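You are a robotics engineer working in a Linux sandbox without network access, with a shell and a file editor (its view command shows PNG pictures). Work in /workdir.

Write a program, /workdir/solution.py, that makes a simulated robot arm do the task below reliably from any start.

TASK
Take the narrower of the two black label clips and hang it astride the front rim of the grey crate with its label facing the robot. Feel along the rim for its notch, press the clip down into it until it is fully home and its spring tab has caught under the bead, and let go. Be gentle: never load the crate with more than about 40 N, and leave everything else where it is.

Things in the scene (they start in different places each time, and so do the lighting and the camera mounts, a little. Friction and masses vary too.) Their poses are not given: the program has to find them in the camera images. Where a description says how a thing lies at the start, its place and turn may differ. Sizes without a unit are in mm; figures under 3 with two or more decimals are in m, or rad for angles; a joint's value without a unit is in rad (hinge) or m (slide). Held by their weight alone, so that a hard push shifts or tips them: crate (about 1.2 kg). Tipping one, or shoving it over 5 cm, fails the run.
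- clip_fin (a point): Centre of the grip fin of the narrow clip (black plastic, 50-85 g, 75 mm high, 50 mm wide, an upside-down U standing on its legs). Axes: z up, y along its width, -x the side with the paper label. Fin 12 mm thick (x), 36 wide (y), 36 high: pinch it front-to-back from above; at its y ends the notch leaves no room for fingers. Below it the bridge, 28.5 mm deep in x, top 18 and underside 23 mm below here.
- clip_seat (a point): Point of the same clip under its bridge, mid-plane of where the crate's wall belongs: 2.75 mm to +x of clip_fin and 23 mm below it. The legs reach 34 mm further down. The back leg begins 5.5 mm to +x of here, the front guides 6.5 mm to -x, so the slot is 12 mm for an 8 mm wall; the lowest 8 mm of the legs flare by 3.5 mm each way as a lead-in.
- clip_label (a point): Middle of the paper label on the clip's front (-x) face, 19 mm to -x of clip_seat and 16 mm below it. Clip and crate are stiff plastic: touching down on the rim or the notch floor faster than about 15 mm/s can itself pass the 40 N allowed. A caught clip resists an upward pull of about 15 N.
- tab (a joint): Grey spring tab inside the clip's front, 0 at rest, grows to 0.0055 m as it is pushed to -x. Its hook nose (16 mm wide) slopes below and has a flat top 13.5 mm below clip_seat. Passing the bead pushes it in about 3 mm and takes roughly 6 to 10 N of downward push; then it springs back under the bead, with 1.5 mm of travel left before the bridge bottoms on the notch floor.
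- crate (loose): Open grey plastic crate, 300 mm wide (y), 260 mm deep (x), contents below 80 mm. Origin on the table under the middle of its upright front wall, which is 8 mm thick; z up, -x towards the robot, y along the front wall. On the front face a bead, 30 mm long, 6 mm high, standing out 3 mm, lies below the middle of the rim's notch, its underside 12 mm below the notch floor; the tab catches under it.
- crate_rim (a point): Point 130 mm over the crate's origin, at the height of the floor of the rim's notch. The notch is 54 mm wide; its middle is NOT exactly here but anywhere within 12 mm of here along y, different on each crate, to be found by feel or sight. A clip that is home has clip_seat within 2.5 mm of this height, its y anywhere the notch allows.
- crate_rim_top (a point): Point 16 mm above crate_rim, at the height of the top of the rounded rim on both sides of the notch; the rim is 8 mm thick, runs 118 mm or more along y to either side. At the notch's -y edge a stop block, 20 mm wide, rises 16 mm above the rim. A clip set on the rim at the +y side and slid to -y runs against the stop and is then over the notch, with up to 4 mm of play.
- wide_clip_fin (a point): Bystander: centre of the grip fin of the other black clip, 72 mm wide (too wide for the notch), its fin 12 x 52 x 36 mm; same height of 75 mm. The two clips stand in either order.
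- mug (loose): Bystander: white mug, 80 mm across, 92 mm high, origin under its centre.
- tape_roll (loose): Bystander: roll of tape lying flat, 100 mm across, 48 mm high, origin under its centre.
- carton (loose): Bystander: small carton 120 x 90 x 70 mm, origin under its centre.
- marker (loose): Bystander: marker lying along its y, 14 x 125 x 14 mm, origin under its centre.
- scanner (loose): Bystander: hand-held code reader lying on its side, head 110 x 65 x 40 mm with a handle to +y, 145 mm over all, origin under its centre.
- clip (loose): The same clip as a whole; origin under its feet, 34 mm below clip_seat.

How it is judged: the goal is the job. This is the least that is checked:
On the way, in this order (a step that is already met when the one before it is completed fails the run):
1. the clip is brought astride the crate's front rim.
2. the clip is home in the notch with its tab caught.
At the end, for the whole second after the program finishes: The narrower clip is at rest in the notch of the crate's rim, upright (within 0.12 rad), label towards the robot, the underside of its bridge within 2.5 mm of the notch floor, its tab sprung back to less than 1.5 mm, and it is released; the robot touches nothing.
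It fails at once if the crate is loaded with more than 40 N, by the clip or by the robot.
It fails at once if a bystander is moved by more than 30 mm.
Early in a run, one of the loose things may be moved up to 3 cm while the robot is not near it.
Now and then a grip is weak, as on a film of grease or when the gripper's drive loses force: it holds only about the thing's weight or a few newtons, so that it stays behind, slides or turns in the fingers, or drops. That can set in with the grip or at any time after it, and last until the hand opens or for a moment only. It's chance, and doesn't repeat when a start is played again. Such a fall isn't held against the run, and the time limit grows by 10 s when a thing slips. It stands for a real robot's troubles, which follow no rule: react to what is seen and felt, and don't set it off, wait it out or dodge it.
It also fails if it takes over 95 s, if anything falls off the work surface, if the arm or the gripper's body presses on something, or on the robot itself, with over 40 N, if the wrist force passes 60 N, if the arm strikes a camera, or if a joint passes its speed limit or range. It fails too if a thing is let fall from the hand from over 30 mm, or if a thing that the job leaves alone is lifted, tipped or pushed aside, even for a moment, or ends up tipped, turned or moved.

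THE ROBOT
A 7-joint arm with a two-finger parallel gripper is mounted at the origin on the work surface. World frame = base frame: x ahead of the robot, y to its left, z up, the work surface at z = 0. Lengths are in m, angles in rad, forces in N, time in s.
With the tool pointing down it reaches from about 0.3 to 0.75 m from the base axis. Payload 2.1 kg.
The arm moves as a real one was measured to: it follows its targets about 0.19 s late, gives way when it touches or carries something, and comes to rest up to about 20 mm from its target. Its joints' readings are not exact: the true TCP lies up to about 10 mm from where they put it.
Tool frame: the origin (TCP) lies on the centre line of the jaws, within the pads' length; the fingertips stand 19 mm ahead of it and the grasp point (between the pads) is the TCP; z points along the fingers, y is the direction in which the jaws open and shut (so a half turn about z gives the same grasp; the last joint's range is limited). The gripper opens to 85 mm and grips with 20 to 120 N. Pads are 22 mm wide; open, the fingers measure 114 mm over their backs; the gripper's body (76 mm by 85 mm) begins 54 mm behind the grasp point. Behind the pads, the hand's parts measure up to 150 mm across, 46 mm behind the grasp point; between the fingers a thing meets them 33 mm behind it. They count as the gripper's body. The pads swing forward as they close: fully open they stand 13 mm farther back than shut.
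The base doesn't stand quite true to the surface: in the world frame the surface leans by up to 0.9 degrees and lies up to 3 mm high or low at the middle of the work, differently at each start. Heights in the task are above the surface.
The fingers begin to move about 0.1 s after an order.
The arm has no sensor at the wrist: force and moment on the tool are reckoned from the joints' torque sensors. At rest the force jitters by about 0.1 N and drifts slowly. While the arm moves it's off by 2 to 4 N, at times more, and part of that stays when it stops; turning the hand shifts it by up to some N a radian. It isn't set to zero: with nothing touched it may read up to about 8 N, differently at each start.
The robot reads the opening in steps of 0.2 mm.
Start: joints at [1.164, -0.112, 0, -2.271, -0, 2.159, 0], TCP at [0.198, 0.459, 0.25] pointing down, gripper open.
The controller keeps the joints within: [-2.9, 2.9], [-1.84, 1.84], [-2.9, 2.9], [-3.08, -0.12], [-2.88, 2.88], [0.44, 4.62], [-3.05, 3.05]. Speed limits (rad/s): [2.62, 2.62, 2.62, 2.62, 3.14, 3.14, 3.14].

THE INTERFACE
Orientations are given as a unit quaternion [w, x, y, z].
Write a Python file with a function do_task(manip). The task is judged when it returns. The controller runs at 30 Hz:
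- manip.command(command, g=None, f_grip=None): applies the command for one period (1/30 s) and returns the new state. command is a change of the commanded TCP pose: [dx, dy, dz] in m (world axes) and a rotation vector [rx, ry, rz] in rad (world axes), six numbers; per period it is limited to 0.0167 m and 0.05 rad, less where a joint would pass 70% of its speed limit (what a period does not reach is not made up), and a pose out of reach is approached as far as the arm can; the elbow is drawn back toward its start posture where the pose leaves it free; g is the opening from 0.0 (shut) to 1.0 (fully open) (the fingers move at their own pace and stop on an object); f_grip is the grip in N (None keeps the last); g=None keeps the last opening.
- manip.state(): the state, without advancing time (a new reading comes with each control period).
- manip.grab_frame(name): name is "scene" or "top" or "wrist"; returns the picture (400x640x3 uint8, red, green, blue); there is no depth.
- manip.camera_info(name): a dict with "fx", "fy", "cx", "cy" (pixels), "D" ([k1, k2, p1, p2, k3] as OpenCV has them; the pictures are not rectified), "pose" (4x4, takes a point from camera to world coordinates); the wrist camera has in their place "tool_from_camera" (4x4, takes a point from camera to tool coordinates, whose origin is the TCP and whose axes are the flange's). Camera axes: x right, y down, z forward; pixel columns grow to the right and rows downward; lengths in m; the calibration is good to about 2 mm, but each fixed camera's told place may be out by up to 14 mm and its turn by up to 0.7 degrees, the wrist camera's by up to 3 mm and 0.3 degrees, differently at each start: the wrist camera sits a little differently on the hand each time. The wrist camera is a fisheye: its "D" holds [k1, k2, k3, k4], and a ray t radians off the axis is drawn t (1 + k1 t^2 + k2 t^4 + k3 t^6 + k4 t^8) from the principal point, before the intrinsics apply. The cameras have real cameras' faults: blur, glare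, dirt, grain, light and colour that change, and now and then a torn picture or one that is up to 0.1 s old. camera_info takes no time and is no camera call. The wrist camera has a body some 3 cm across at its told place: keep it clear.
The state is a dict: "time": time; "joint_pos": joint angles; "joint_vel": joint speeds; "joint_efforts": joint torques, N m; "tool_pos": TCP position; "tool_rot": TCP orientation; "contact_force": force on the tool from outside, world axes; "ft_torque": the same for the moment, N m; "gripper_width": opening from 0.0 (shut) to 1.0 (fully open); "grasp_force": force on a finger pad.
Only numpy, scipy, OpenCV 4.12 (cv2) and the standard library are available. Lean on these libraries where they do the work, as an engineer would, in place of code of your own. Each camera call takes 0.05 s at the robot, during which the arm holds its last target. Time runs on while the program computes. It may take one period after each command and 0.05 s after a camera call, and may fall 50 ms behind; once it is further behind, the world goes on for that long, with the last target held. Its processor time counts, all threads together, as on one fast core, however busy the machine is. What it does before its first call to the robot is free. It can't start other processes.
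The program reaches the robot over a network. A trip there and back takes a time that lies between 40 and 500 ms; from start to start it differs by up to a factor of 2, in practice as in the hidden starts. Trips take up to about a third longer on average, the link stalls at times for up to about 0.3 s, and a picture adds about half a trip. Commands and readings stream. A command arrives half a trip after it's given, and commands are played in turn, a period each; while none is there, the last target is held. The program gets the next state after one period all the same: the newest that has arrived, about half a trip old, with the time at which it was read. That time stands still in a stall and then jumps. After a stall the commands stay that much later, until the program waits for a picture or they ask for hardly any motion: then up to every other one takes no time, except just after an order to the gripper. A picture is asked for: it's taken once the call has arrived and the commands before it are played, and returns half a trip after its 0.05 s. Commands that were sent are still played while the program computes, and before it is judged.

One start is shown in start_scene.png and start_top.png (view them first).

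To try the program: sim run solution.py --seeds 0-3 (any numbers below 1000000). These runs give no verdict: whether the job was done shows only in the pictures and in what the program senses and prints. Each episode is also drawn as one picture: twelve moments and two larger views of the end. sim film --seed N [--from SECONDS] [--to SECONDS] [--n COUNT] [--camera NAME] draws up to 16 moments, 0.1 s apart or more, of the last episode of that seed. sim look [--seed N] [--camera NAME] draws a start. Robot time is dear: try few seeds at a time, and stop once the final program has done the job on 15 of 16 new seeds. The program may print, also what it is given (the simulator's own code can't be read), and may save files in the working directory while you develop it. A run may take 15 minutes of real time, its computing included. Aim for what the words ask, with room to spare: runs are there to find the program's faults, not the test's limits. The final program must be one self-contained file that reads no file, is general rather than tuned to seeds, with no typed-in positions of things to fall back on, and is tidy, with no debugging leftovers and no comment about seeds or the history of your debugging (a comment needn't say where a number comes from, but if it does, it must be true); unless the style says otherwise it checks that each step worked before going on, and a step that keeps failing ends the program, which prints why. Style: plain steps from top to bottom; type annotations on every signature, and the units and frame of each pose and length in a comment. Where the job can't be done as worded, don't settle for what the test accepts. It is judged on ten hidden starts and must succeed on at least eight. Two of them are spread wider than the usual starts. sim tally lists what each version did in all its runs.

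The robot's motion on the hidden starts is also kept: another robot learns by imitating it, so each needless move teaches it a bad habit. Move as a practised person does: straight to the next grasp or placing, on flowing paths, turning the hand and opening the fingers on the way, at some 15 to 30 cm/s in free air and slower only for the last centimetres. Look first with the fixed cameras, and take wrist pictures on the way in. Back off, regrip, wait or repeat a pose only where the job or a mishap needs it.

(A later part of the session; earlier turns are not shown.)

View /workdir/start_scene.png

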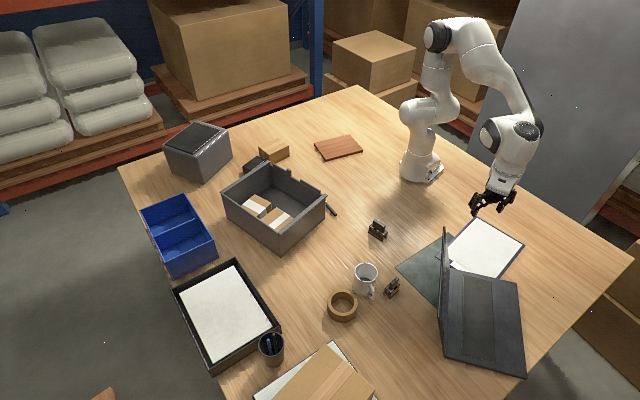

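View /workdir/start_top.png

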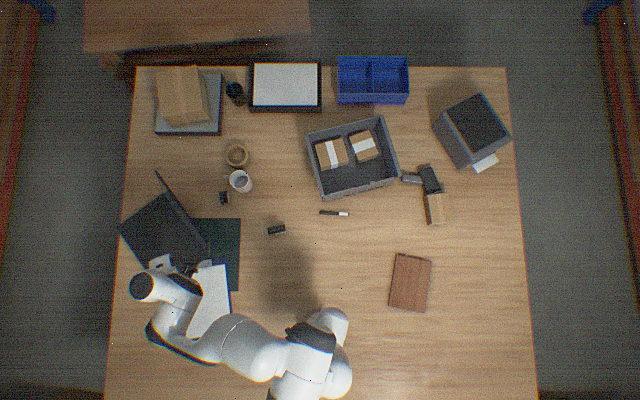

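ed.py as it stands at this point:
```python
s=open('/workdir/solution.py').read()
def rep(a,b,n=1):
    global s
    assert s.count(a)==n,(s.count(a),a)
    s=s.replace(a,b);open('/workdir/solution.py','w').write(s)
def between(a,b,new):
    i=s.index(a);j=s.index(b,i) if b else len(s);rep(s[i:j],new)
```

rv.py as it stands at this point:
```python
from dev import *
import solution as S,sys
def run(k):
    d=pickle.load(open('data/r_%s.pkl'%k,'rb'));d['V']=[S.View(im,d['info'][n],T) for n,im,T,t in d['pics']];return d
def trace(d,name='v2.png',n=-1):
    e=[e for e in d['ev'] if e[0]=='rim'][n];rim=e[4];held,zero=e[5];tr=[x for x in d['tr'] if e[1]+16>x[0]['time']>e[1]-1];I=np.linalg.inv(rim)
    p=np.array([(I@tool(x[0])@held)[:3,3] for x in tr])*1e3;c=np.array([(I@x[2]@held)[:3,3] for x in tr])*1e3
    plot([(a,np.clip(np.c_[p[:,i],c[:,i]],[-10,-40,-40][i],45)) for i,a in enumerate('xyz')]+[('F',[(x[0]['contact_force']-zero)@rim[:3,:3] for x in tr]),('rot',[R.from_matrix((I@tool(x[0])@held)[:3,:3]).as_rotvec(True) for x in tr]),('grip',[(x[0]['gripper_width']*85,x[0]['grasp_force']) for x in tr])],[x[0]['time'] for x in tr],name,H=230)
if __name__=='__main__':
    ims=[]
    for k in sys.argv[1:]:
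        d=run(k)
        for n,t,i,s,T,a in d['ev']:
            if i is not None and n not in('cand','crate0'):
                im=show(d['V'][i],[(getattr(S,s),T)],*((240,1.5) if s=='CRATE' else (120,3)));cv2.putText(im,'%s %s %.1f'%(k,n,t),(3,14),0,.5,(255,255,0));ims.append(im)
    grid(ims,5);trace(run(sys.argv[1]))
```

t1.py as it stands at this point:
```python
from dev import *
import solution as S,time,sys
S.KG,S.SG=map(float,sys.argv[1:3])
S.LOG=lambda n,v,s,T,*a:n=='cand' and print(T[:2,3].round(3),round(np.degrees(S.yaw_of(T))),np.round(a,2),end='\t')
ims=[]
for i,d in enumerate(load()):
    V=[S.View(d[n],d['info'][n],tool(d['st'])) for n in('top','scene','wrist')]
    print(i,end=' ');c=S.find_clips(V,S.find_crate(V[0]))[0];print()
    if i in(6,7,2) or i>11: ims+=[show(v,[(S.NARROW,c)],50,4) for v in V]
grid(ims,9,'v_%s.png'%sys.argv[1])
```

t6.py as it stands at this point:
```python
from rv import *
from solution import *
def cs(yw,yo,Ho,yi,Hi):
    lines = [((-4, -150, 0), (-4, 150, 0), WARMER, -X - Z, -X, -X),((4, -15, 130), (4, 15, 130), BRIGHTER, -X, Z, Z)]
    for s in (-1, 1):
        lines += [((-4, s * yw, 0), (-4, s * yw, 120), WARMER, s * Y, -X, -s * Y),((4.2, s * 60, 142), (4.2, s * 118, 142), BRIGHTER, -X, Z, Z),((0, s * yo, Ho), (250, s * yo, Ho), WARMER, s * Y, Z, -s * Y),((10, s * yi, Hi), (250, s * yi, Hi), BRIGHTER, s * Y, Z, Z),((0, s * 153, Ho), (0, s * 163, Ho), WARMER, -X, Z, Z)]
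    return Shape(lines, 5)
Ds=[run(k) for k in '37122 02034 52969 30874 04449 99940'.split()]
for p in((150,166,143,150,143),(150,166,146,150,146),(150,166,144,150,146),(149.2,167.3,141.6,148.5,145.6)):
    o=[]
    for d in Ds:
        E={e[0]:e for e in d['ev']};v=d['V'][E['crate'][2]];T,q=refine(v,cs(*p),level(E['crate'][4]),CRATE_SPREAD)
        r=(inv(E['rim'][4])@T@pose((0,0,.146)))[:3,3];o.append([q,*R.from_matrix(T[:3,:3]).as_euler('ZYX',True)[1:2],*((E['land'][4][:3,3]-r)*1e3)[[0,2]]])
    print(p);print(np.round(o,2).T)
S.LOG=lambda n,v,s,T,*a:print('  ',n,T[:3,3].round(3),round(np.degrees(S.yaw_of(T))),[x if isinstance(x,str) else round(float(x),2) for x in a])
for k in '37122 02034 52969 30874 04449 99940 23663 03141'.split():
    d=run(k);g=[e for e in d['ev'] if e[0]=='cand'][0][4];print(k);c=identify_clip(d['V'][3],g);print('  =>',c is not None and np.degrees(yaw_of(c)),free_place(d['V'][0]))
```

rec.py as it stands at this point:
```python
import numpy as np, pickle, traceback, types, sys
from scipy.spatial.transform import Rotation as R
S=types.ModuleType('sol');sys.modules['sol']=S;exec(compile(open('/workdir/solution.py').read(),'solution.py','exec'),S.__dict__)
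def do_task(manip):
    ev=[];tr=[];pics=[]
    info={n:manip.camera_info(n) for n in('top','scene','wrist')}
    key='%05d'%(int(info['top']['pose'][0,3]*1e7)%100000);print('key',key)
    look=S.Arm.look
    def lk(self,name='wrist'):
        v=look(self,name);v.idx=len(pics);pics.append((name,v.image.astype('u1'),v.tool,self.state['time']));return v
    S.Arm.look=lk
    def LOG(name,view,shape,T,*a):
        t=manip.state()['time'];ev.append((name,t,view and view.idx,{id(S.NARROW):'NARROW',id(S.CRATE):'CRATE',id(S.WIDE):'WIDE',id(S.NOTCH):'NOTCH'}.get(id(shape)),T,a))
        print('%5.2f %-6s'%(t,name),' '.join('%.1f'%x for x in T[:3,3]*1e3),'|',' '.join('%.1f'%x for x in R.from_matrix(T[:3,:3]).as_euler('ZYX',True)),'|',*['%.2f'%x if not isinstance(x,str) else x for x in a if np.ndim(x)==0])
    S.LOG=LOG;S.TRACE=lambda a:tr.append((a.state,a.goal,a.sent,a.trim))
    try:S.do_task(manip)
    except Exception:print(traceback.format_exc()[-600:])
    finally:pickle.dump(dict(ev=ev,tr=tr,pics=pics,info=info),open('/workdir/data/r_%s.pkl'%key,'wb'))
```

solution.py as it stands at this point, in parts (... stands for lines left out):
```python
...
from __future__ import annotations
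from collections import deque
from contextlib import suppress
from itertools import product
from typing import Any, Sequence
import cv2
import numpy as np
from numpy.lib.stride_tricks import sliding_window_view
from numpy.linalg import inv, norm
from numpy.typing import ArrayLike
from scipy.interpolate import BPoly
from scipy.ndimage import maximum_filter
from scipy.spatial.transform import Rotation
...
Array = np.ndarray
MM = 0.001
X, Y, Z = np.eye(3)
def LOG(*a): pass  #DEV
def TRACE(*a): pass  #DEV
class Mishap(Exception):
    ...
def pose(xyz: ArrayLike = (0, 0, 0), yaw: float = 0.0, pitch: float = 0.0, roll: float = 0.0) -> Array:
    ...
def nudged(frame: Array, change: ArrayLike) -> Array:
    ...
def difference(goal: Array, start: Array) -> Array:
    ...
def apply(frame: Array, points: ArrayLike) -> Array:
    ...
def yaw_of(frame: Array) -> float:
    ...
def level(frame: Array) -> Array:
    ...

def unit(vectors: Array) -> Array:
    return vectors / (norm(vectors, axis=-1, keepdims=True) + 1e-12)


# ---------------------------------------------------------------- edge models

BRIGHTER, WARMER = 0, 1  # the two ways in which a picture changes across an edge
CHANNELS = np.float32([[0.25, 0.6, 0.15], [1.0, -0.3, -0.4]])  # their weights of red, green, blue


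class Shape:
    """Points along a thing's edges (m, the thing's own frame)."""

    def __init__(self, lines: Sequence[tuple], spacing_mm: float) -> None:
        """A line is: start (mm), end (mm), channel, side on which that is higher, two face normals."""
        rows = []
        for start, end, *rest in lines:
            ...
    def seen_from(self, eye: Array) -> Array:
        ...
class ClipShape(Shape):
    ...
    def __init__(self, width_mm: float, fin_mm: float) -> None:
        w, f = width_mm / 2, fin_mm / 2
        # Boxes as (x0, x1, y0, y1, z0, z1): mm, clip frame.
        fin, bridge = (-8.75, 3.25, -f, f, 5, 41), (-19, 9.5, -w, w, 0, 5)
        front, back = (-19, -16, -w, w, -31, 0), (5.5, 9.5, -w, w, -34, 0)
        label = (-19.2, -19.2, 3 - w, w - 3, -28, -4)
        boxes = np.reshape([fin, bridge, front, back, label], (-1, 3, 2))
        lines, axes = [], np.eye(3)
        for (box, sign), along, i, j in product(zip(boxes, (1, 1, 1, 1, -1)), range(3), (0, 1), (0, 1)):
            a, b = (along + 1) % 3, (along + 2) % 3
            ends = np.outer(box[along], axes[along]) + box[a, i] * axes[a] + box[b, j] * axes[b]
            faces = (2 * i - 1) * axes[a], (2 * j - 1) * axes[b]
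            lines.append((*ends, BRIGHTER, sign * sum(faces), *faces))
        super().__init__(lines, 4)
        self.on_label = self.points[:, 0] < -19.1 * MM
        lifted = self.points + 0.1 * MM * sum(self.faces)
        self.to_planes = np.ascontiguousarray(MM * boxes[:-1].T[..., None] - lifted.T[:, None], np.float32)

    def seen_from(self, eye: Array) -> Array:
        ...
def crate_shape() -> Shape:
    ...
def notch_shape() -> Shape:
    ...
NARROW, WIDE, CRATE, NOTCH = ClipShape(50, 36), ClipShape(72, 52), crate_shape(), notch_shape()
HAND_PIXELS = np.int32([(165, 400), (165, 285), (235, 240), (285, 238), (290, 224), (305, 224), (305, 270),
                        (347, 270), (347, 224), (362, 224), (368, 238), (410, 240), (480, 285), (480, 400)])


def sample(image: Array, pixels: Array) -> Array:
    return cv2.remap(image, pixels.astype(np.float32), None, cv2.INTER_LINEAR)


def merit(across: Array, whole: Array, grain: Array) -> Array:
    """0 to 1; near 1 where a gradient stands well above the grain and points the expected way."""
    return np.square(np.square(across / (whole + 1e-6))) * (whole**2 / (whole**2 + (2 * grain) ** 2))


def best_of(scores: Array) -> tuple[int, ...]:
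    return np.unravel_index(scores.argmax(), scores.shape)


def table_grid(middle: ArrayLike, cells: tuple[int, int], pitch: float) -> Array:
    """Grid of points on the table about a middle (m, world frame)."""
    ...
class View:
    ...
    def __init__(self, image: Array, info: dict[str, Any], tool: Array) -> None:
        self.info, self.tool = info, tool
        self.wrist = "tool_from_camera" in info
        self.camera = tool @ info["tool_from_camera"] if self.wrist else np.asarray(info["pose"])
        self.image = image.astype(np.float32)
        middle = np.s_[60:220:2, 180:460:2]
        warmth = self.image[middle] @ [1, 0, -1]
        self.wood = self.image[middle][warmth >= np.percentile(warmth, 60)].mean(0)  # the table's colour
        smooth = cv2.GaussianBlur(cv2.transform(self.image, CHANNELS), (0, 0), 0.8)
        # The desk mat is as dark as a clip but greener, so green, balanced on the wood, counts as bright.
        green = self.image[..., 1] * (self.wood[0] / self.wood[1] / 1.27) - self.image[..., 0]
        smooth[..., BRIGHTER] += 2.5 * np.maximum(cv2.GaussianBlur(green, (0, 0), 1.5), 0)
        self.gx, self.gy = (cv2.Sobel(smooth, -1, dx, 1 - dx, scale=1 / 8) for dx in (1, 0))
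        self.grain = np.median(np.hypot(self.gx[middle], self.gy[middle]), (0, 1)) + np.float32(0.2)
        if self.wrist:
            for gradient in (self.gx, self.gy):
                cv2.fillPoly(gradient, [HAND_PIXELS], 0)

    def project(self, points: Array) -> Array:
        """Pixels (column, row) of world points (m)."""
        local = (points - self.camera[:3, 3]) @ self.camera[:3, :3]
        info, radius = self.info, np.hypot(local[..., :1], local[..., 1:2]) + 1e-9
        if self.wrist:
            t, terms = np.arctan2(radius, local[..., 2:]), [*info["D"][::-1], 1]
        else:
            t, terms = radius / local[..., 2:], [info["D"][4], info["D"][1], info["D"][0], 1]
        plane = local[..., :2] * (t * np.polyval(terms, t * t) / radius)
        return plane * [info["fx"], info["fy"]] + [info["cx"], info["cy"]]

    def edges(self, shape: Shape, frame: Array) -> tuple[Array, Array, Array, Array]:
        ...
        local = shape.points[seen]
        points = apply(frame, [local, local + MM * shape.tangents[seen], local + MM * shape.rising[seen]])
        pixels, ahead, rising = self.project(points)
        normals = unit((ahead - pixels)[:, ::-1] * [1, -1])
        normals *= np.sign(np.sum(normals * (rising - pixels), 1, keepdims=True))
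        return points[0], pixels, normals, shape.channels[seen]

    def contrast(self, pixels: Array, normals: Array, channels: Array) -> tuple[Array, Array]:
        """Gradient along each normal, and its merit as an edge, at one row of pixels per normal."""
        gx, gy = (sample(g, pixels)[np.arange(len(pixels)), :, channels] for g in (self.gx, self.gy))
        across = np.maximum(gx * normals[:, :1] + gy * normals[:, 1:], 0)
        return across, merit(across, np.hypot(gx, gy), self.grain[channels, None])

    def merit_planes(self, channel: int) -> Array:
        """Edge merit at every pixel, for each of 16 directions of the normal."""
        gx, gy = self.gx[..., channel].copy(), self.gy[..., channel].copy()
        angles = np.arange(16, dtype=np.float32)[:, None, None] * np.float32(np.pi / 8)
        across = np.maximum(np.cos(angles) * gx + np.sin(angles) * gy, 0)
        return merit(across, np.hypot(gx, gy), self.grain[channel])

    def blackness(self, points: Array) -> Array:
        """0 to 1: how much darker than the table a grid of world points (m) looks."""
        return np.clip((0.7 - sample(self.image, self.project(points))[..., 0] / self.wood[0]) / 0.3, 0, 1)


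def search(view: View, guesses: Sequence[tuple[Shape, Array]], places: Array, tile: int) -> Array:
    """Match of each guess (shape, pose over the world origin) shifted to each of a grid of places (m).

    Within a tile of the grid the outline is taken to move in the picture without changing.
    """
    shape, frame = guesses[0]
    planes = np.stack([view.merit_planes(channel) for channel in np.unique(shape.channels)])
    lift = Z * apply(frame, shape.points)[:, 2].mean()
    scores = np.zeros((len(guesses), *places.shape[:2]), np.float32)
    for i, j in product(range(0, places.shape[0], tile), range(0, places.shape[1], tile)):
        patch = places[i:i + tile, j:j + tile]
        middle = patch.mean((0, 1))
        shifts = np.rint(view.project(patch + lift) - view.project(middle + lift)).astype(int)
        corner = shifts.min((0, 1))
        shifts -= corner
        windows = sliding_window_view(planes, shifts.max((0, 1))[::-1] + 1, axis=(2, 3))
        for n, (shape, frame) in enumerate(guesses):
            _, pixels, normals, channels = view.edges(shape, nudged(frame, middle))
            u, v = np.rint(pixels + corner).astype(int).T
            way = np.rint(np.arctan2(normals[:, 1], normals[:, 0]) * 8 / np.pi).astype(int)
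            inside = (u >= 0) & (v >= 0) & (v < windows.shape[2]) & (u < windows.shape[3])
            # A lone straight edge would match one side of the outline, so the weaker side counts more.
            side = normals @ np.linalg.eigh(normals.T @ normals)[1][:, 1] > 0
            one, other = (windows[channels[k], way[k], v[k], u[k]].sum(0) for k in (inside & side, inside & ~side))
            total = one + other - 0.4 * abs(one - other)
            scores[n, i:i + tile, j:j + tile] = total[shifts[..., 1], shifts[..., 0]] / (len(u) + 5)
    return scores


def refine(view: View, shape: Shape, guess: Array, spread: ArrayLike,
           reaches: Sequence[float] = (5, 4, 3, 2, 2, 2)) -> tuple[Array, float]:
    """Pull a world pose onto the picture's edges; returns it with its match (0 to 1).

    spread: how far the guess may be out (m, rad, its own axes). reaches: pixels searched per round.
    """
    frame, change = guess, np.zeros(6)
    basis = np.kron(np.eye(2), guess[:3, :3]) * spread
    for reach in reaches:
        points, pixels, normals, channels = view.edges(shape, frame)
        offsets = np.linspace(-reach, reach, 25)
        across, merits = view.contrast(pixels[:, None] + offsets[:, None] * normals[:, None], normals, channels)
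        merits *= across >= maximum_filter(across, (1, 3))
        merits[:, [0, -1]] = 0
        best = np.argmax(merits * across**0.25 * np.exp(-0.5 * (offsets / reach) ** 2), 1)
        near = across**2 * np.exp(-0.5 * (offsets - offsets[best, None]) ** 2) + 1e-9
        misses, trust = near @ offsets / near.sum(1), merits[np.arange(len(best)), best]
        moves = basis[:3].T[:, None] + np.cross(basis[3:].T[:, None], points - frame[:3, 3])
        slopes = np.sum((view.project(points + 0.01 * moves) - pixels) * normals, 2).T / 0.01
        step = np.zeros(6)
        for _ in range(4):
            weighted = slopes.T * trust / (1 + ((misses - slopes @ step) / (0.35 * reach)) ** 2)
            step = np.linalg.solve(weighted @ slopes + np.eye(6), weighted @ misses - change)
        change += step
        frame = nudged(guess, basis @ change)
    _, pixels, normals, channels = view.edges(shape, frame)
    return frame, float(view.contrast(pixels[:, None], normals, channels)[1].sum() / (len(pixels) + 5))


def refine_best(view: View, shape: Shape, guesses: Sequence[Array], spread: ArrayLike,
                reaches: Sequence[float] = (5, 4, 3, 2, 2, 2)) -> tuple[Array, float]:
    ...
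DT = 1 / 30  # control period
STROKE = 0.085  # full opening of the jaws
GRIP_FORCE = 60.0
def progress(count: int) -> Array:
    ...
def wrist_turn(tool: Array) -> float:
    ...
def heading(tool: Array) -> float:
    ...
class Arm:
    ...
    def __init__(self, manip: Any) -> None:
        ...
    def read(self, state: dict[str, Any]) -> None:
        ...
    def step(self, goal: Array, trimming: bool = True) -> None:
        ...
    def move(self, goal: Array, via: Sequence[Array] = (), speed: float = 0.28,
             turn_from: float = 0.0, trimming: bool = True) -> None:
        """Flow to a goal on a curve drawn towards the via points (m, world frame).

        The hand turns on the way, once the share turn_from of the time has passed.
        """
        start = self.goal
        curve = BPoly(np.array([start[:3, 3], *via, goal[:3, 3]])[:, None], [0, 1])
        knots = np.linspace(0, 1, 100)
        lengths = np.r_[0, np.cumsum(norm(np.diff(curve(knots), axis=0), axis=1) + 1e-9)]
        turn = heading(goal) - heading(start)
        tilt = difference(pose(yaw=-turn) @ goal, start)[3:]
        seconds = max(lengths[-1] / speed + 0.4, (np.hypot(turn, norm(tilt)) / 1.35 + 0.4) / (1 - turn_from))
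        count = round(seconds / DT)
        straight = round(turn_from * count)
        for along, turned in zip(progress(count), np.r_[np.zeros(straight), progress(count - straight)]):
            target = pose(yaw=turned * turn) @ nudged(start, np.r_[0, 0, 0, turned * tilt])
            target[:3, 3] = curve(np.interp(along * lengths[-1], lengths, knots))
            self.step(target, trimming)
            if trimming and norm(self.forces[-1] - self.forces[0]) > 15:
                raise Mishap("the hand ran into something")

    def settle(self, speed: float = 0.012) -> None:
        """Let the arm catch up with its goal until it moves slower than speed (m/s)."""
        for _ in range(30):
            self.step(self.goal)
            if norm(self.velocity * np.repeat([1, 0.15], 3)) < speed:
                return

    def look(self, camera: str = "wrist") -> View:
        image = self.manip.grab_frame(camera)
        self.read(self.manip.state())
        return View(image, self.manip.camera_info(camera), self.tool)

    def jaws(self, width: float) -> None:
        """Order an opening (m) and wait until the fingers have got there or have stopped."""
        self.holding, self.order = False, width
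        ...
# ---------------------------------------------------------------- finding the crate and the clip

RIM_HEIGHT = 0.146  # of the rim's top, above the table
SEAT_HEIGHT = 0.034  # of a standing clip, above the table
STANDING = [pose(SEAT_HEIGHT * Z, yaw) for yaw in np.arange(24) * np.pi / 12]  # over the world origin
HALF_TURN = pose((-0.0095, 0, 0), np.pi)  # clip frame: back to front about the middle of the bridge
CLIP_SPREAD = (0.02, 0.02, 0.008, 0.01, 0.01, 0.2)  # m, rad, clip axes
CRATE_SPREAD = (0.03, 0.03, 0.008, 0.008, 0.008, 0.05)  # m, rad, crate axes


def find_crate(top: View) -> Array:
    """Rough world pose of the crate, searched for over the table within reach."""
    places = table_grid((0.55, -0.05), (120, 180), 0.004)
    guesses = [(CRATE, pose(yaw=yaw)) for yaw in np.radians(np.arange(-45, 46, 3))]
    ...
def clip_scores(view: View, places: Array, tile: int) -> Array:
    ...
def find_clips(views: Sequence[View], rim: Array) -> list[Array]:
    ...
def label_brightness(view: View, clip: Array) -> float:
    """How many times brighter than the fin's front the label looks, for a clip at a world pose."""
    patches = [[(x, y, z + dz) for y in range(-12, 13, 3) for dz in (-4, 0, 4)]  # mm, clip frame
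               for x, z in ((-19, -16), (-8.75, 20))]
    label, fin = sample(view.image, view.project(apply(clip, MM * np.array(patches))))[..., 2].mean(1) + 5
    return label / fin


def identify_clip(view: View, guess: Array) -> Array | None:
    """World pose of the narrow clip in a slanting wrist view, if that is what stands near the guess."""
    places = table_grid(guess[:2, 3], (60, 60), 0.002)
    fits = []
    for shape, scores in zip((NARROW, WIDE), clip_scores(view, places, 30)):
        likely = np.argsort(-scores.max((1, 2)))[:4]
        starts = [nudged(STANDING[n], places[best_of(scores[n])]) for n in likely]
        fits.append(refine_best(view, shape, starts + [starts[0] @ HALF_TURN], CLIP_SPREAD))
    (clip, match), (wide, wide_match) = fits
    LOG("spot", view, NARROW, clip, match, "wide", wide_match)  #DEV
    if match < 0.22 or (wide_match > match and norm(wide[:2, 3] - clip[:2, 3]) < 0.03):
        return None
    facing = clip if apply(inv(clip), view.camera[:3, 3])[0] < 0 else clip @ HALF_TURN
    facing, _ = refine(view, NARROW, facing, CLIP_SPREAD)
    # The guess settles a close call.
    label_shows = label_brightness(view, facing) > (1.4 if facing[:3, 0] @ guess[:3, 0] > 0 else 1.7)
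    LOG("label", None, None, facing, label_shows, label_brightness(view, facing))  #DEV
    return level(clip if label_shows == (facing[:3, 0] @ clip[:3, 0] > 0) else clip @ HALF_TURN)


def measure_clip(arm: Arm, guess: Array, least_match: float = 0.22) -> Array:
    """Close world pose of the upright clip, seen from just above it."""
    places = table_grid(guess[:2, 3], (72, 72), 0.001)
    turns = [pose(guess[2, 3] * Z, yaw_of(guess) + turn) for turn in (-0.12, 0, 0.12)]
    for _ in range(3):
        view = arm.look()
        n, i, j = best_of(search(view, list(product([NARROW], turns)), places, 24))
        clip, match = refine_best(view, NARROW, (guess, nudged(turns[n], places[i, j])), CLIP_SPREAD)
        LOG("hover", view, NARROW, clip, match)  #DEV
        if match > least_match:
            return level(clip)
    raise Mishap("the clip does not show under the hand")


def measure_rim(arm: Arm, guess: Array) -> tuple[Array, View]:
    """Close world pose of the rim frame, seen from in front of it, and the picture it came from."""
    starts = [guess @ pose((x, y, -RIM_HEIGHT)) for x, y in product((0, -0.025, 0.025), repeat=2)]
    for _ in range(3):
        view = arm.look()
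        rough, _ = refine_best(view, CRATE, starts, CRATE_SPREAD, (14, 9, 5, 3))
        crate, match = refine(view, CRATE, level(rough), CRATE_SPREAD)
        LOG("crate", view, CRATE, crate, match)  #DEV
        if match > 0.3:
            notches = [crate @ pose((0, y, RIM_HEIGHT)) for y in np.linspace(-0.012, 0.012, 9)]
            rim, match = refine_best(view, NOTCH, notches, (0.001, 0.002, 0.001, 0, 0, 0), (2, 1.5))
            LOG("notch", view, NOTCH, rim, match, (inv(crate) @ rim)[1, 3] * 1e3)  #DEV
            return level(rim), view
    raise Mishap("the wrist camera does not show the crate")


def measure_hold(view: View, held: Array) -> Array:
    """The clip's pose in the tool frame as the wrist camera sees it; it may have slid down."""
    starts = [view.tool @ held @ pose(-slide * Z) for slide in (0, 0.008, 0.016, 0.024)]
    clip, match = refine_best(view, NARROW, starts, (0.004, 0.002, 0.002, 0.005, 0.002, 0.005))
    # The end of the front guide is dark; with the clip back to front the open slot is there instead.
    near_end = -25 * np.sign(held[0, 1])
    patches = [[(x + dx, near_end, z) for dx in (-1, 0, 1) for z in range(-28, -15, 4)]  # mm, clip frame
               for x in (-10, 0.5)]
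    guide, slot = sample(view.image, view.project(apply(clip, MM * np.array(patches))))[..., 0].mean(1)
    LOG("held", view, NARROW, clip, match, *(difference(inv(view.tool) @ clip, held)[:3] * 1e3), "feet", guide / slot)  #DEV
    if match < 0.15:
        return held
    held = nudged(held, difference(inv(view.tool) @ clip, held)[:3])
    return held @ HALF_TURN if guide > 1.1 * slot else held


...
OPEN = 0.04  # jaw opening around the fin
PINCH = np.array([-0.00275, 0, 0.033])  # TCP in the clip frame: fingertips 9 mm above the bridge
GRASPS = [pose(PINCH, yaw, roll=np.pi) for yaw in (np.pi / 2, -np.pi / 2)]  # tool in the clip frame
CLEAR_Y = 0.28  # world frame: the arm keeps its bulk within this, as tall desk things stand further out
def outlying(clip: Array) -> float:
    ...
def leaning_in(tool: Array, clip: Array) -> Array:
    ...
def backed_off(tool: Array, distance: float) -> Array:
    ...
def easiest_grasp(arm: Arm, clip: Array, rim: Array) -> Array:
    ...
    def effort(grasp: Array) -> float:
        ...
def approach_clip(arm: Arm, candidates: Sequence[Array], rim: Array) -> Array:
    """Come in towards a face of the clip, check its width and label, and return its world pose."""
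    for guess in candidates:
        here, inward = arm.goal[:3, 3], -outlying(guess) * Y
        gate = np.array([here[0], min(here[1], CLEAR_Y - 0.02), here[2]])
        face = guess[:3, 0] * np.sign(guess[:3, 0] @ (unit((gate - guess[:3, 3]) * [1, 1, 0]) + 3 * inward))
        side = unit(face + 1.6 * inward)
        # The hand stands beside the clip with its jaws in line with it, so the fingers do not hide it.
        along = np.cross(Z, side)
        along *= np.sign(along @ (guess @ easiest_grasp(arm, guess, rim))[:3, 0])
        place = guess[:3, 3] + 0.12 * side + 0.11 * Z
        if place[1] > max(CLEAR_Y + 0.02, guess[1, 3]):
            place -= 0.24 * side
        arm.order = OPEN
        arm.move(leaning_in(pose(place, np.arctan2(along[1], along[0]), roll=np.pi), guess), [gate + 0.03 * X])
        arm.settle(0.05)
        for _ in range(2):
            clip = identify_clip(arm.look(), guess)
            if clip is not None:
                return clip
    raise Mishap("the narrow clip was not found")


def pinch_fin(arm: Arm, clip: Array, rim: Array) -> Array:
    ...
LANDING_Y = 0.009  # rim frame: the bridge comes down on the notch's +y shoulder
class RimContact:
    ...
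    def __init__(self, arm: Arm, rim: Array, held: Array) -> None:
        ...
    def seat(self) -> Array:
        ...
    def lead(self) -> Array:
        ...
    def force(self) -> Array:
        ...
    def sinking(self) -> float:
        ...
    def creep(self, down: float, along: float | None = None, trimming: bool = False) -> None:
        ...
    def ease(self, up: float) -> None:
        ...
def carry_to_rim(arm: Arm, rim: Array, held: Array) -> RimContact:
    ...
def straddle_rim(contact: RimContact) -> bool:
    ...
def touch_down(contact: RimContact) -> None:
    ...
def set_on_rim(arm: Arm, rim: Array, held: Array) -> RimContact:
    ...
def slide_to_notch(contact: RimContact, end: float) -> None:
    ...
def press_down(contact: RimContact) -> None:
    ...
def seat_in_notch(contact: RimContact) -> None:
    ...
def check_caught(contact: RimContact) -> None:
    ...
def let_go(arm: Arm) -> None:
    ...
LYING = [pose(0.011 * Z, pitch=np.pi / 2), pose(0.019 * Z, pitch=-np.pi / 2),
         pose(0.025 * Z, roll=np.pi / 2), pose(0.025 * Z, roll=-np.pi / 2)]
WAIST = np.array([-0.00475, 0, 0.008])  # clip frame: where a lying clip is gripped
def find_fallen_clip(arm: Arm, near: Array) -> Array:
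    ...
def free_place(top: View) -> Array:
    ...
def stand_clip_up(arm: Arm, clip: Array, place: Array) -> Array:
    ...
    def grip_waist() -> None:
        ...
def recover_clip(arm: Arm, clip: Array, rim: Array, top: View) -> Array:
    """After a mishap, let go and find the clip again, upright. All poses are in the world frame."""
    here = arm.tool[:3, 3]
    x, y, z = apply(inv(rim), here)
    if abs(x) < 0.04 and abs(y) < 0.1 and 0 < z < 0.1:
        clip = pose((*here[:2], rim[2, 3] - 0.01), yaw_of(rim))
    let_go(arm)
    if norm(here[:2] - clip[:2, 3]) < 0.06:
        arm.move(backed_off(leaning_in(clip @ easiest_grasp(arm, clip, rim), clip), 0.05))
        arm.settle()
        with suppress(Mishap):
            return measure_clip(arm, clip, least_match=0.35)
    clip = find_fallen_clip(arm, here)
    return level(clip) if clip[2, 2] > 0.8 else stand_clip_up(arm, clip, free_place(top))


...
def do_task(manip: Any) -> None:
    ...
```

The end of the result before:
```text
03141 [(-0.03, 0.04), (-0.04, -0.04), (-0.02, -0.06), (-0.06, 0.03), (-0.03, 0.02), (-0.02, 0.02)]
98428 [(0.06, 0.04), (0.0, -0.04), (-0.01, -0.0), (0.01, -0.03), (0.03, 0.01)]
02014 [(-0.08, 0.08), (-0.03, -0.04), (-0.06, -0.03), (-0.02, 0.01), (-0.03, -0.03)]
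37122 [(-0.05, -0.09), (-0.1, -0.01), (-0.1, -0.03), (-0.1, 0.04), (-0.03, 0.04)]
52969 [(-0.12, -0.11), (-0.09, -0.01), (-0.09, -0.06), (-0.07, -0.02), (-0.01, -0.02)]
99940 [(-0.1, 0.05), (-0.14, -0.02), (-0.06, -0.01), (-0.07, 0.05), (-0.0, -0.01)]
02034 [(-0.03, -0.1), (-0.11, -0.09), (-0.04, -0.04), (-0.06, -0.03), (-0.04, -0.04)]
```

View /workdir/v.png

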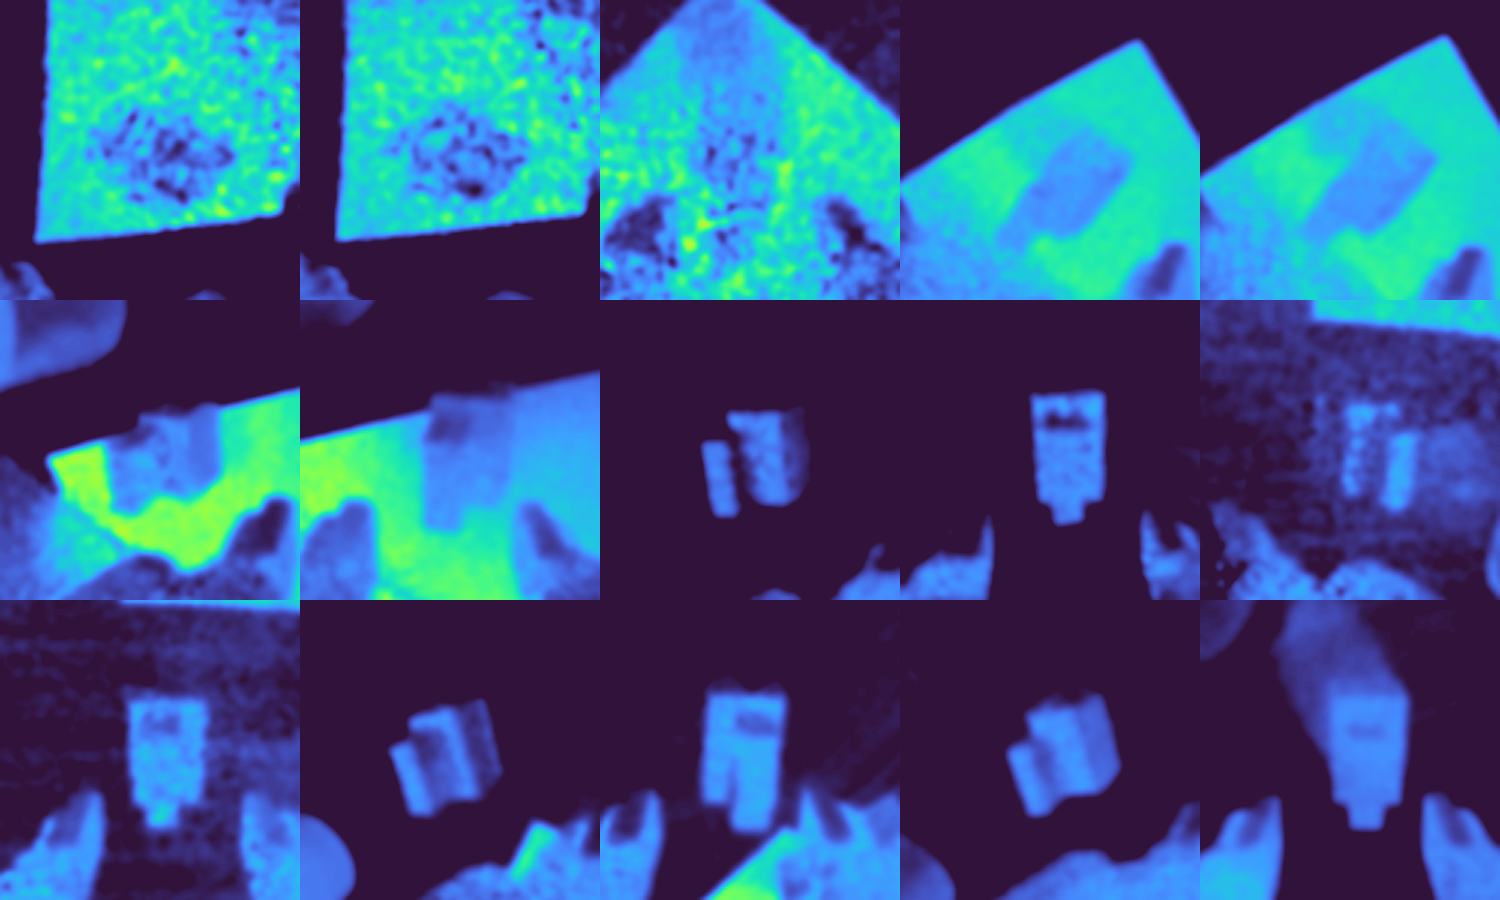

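```bash
cd /workdir; python3 - <<'E'
from ed import *
between('BRIGHTER, WARMER = 0, 1','class Shape','''# How a picture changes across an edge. A clip is darker than the wood, or less green than the desk mat.
BRIGHTER, WARMER, BRIGHTER_OR_GREENER = range(3)


''')
rep('''        for (box, sign), along, i, j in product(zip(boxes, (1, 1, 1, 1, -1)), range(3), (0, 1), (0, 1)):''',
'''        kinds = 4 * [(BRIGHTER_OR_GREENER, 1)] + [(BRIGHTER, -1)]
        for (box, (channel, sign)), along, i, j in product(zip(boxes, kinds), range(3), (0, 1), (0, 1)):''')
rep('(*ends, BRIGHTER, sign','(*ends, channel, sign')
between('        smooth = cv2.GaussianBlur(cv2.transform','        if self.wrist:\n            for gradient','''        balance = self.wood[0] / self.wood[1] / 1.19  # makes green equal red on grey things
        mixes = np.float32([[0.25, 0.6, 0.15], [1.0, -0.3, -0.4], [-1, balance, 0]])
        smooth = cv2.GaussianBlur(cv2.transform(self.image, mixes), (0, 0), 0.8)
        self.green = smooth[..., 2] = cv2.GaussianBlur(smooth[..., 2], (0, 0), 1.5 if self.wrist else 0.8)
        self.gx, self.gy = (cv2.Sobel(smooth, -1, dx, 1 - dx, scale=1 / 8) for dx in (1, 0))
        self.grain = np.median(np.hypot(self.gx[middle], self.gy[middle]), (0, 1)) + np.float32(0.1)
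        for gradient in (self.gx, self.gy):
            gradient[..., 2] *= self.green > 0
''')
rep('''        if self.wrist:
            for gradient in (self.gx, self.gy):
                cv2''','''            if self.wrist:
                cv2''')
between('    def contrast','def search','''    def contrast(self, pixels: Array, normals: Array, channels: Array) -> tuple[Array, Array]:
        """Gradient along each normal, and its merit as an edge, at one row of pixels per normal."""
        gx, gy = (sample(gradient, pixels) / self.grain for gradient in (self.gx, self.gy))
        across = np.maximum(gx * normals[:, :1, None] + gy * normals[:, 1:, None], 0) * MIXES_USED[channels, None]
        return across.max(2), merit(across, np.hypot(gx, gy)).max(2)

    def merit_planes(self, channels: Array) -> Array:
        """Edge merit at every pixel, for each of the channels and of 16 directions of the normal."""
        angles = np.arange(16, dtype=np.float32)[:, None, None] * np.float32(np.pi / 8)
        planes = np.zeros((len(channels), 16, *self.green.shape), np.float32)
        for mix in np.flatnonzero(MIXES_USED[channels].any(0)):
            gx, gy = (gradient[..., mix] / self.grain[mix] for gradient in (self.gx, self.gy))
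            merits = merit(np.maximum(np.cos(angles) * gx + np.sin(angles) * gy, 0), np.hypot(gx, gy))
            for k in np.flatnonzero(MIXES_USED[channels, mix]):
                np.maximum(planes[k], merits, out=planes[k])
        return planes

    def blackness(self, points: Array) -> Array:
        """0 to 1: how far a grid of world points (m) looks dark without looking green."""
        pixels = self.project(points)
        red, green = sample(self.image, pixels)[..., 0], sample(self.green, pixels)
        return np.clip((0.8 - red / self.wood[0]) / 0.35, 0, 1) * np.clip(2 - green / (red + 10) / 0.07, 0, 1)


''')
rep('''BRIGHTER_OR_GREENER = range(3)
''','''BRIGHTER_OR_GREENER = range(3)
MIXES_USED = np.array([[1, 0, 0], [0, 1, 0], [1, 0, 1]], bool)  # of brightness, warmth and greenness, by each
''')
between('def merit(','def best_of','''def merit(across: Array, whole: Array) -> Array:
    """0 to 1; near 1 where a gradient (in units of the grain) is strong and points the expected way."""
    return np.square(np.square(across / (whole + 1e-6))) * (whole**2 / (whole**2 + 4))


''')
rep('''    planes = np.stack([view.merit_planes(channel) for channel in np.unique(shape.channels)])
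''','''    used = np.unique(shape.channels)
    planes = view.merit_planes(used)
''')
rep('''            u, v = np.rint''','''            channels = np.searchsorted(used, channels)
            u, v = np.rint''')
rep('''    return frame, float(view.contrast(pixels[:, None], normals, channels)[1].sum() / (len(pixels) + 5))''',
'''    match = view.contrast(pixels[:, None], normals, channels)[1].sum() / (len(pixels) + 5)
    if isinstance(shape, ClipShape):
        match *= 0.5 + 0.5 * view.blackness(apply(frame, shape.core)).mean()
    return frame, float(match)''')
rep('''        self.on_label =''','''        self.core = MM * np.array([[(-2.75, y, z) for y in np.linspace(4 - f, f - 4, 8)] for z in (5, 20, 35)])
        self.on_label =''')
rep('[:4]\n','[:8]\n')
rep('''    def look(self, camera: str = "wrist") -> View:
        image = self.manip.grab_frame(camera)
''','''    def look(self, camera: str = "wrist", frames: int = 1) -> View:
        """A picture, or the mean of several to thin the grain."""
        image = np.mean([self.manip.grab_frame(camera) for _ in range(frames)], 0, np.float32)
''')
rep('''        for _ in range(2):
            clip = identify_clip(arm.look(), guess)
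''','''        for frames, least_match in LOOKS:
            clip = identify_clip(arm.look(frames=frames), guess, least_match)
''')
rep('def identify_clip(view: View, guess: Array)','def identify_clip(view: View, guess: Array, least_match: float)')
rep('match < 0.22 or (wide_match > match and','match < least_match or (wide_match > 1.15 * match and')
rep('guess: Array, least_match: float = 0.22)','guess: Array)')
rep('''    for _ in range(3):
        view = arm.look()
        n, i, j''','''    for frames, least_match in LOOKS:
        view = arm.look(frames=frames)
        n, i, j''')
rep(', least_match=0.35','')
rep('CRATE_SPREAD = (','LOOKS = ((1, 0.36), (3, 0.27))  # pictures averaged and match needed, at a first and a second look\nCRATE_SPREAD = (')
rep('''pose(-slide * Z) for slide in (0, 0.008, 0.016, 0.024)]''','''pose((0, y, -slide)) for y, slide in product((0, -0.008, 0.008), (0, 0.008, 0.016))]''')
rep('(np.hypot(turn, norm(tilt)) / 1.35 + 0.4) / (1 - turn_from))','(turning / 1.35 + 0.4) / (1 - turn_from))')
rep('        seconds = max(','        turning = max(np.hypot(turn, norm(tilt)), 0.8 * abs(wrist_turn(goal) - wrist_turn(start)))\n        seconds = max(')
E
sed -i "s/def lk(self,name='wrist'):/def lk(self,name='wrist',frames=1):/;s/v=look(self,name)/v=look(self,name,frames)/" rec.py
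cat > t6.py <<'E'
from rv import *
from solution import *
ims=[]
def L(n,v,s,T,*a):
    print('  ',n,T[:3,3].round(3),round(np.degrees(S.yaw_of(T))),[x if isinstance(x,str) else round(float(x),2) for x in a])
    if v and k in('03141','98428','02014'): ims.append(show(v,[(s,T)],100,3))
S.LOG=L
class A:
    def __init__(s,vs):s.vs=vs
    def look(s,frames=1):return s.vs[0] if frames==1 else View(np.mean([v.image for v in s.vs],0),s.vs[0].info,s.vs[0].tool)
for k in '03141 98428 02014 37122 02034 52969 30874 04449 99940 23663'.split():
    d=run(k);g=[e for e in d['ev'] if e[0]=='cand'][0][4];print(k);sp=[e for e in d['ev'] if e[0]=='spot']
    c=identify_clip(d['V'][3],g,0)
    if len(sp)>1: c=identify_clip(A(d['V'][3:5]).look(2),g,0)
    if len(sp)>2: identify_clip(d['V'][5],sp[2][4],0);c=sp[2][4]
    try: measure_clip(A([d['V'][e[2]] for e in d['ev'] if e[0]=='hover'][:3]),c)
    except Mishap as e:print(e)
    for e in d['ev']:
        if e[0]=='held': v=d['V'][e[2]];measure_hold(v,nudged(inv(v.tool)@e[4],-MM*np.array(e[5][1:4])))
grid(ims,6)
E
export OPENBLAS_NUM_THREADS=1; python3 t1.py 0 0 > o0 & python3 t6.py; wait; cat o0
```

View /workdir/v.png

```text
03141
   spot [0.401 0.383 0.034] -58 [0.29, 'wide', 0.25]
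   label [0.396 0.39  0.035] 121 [0.0, 0.93]
   spot [0.393 0.395 0.034] -133 [0.36, 'wide', 0.27]
   label [0.398 0.398 0.039] 49 [0.0, 0.99]
   hover [0.396 0.387 0.046] -139 [0.27]
   hover [0.395 0.387 0.042] -140 [0.32]
   held [ 0.394 -0.209  0.211] -4 [0.45, 8.31, 0.3, -0.11, 'feet', 0.58]
98428
   spot [0.399 0.42  0.034] 28 [0.48, 'wide', 0.39]
   label [0.399 0.418 0.038] 28 [1.0, 2.02]
   spot [0.401 0.415 0.034] 27 [0.45, 'wide', 0.38]
   label [0.401 0.414 0.037] 27 [1.0, 1.99]
   spot [0.277 0.408 0.034] -170 [0.33, 'wide', 0.42]
   label [0.286 0.408 0.036] 10 [1.0, 1.47]
   hover [0.276 0.467 0.033] -79 [0.2]
   hover [0.283 0.466 0.033] -84 [0.21]
the clip does not show under the hand
02014
   spot [0.44  0.444 0.034] 74 [0.57, 'wide', 0.36]
   label [0.442 0.44  0.041] 72 [1.0, 3.28]
   hover [0.442 0.444 0.037] 71 [0.58]
   held [ 0.502 -0.145  0.214] -16 [0.42, -3.61, 0.21, -4.08, 'feet', 0.69]
37122
   spot [0.438 0.209 0.035] -57 [0.46, 'wide', 0.32]
   label [0.435 0.21  0.041] -58 [1.0, 2.42]
   hover [0.432 0.21  0.038] -56 [0.8]
   held [ 0.555 -0.108  0.209] -17 [0.43, -1.22, 0.2, -1.76, 'feet', 0.63]
02034
   spot [0.559 0.268 0.034] 67 [0.45, 'wide', 0.33]
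   label [0.559 0.267 0.036] 66 [1.0, 2.2]
   hover [0.561 0.263 0.041] 66 [0.54]
   held [ 0.536 -0.158  0.202] -2 [0.39, -7.67, 1.32, 6.63, 'feet', 1.14]
52969
   spot [0.475 0.401 0.034] 1 [0.37, 'wide', 0.4]
   label [0.475 0.401 0.035] 1 [0.0, 0.89]
   hover [0.469 0.401 0.033] -179 [0.29]
   hover [0.469 0.401 0.033] -179 [0.29]
   held [ 0.55  -0.071  0.204] 15 [0.44, -1.19, 2.72, 5.65, 'feet', 0.8]
30874
   spot [0.522 0.23  0.034] 77 [0.51, 'wide', 0.42]
   label [0.523 0.23  0.032] 77 [1.0, 2.76]
   hover [0.522 0.226 0.035] 77 [0.79]
   held [ 0.56  -0.19   0.212] 2 [0.43, -1.31, 0.79, -0.88, 'feet', 0.66]
04449
   spot [0.511 0.162 0.035] 88 [0.7, 'wide', 0.51]
   label [0.508 0.158 0.039] -93 [0.0, 1.07]
   hover [0.506 0.161 0.035] 87 [0.74]
   held [ 0.454 -0.117  0.212] -7 [0.39, -0.89, 0.27, -1.46, 'feet', 0.6]
99940
   spot [0.508 0.316 0.034] -139 [0.67, 'wide', 0.45]
   label [0.513 0.32  0.035] 38 [0.0, 1.05]
   hover [0.507 0.311 0.038] -143 [0.76]
   held [ 0.467 -0.069  0.204] 10 [0.42, -6.9, 1.53, 6.94, 'feet', 0.95]
23663
   spot [0.486 0.261 0.034] -92 [0.77, 'wide', 0.46]
   label [0.486 0.268 0.033] 88 [0.0, 1.19]
   hover [0.488 0.259 0.037] -90 [0.76]
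   held [ 0.522 -0.066  0.208] -15 [0.4, -1.92, 1.02, -0.62, 'feet', 0.76]
0 [0.438 0.214] 120 [3.9  2.05 1.82]	[0.47  0.366] 0 [3.29 1.47 1.84]	
1 [0.582 0.266] 60 [4.26 2.22 1.83]	[0.446 0.166] 0 [3.61 1.78 2.04]	
2 [0.526 0.362] -90 [3.58 1.68 1.46]	[0.686 0.33 ] 60 [3.44 1.53 1.47]	
3 [0.538 0.23 ] 75 [4.36 2.27 1.96]	[0.466 0.318] 0 [3.65 1.69 2.09]	
4 [0.494 0.274] 90 [4.33 2.09 1.96]	[0.442 0.374] 0 [3.72 1.76 2.24]	
5 [0.498 0.178] 90 [4.23 2.38 1.73]	[0.478 0.342] 0 [3.33 1.6  1.85]	
6 [0.53  0.466] -135 [3.66 1.29 1.15]	[0.406 0.394] -135 [3.61 1.25 1.24]	
7 [0.418 0.41 ] 15 [3.76 1.91 1.43]	[0.278 0.418] 0 [3.18 1.33 1.15]	
8 [0.51 0.31] 30 [3.79 1.75 1.43]	[0.286 0.422] 0 [3.41 1.38 1.1 ]	
9 [0.482 0.274] 60 [4.33 2.31 1.85]	[0.502 0.35 ] 0 [3.51 1.67 2.02]	
10 [0.514 0.162] 45 [4.47 2.24 1.78]	[0.494 0.366] -15 [3.59 1.81 2.23]	
11 [0.462 0.278] 90 [4.24 2.03 1.83]	[0.442 0.034] 150 [3.61 1.4  1.52]	
12 [0.446 0.45 ] 60 [3.61 1.57 1.31]	[0.522 0.466] -105 [3.27 1.24 1.09]	
13 [0.474 0.446] -90 [3.69 1.56 1.52]	[ 0.418 -0.002] -30 [3.59 1.46 1.46]	
14 [0.414 0.378] 135 [4.03 1.64 1.48]	[0.394 0.058] -165 [3.71 1.32 1.36]	
15 [0.334 0.342] -15 [4.12 1.89 1.53]	[0.274 0.418] 0 [3.57 1.33 1.24]	
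16 [0.558 0.442] 180 [3.49 1.64 1.39]	[0.414 0.458] 60 [3.15 1.31 1.22]	
17 [0.498 0.182] 60 [3.9  2.11 1.71]	[0.434 0.33 ] 0 [3.27 1.56 1.78]	
18 [0.414 0.318] 0 [4.49 2.17 1.71]	[0.314 0.45 ] -60 [3.69 1.38 1.4 ]	
19 [0.462 0.354] 90 [4.34 2.08 1.84]	[0.418 0.19 ] 0 [3.66 1.81 2.26]	
20 [0.382 0.25 ] -15 [3.84 1.87 1.43]	[0.494 0.358] 0 [3.21 1.78 1.97]
```

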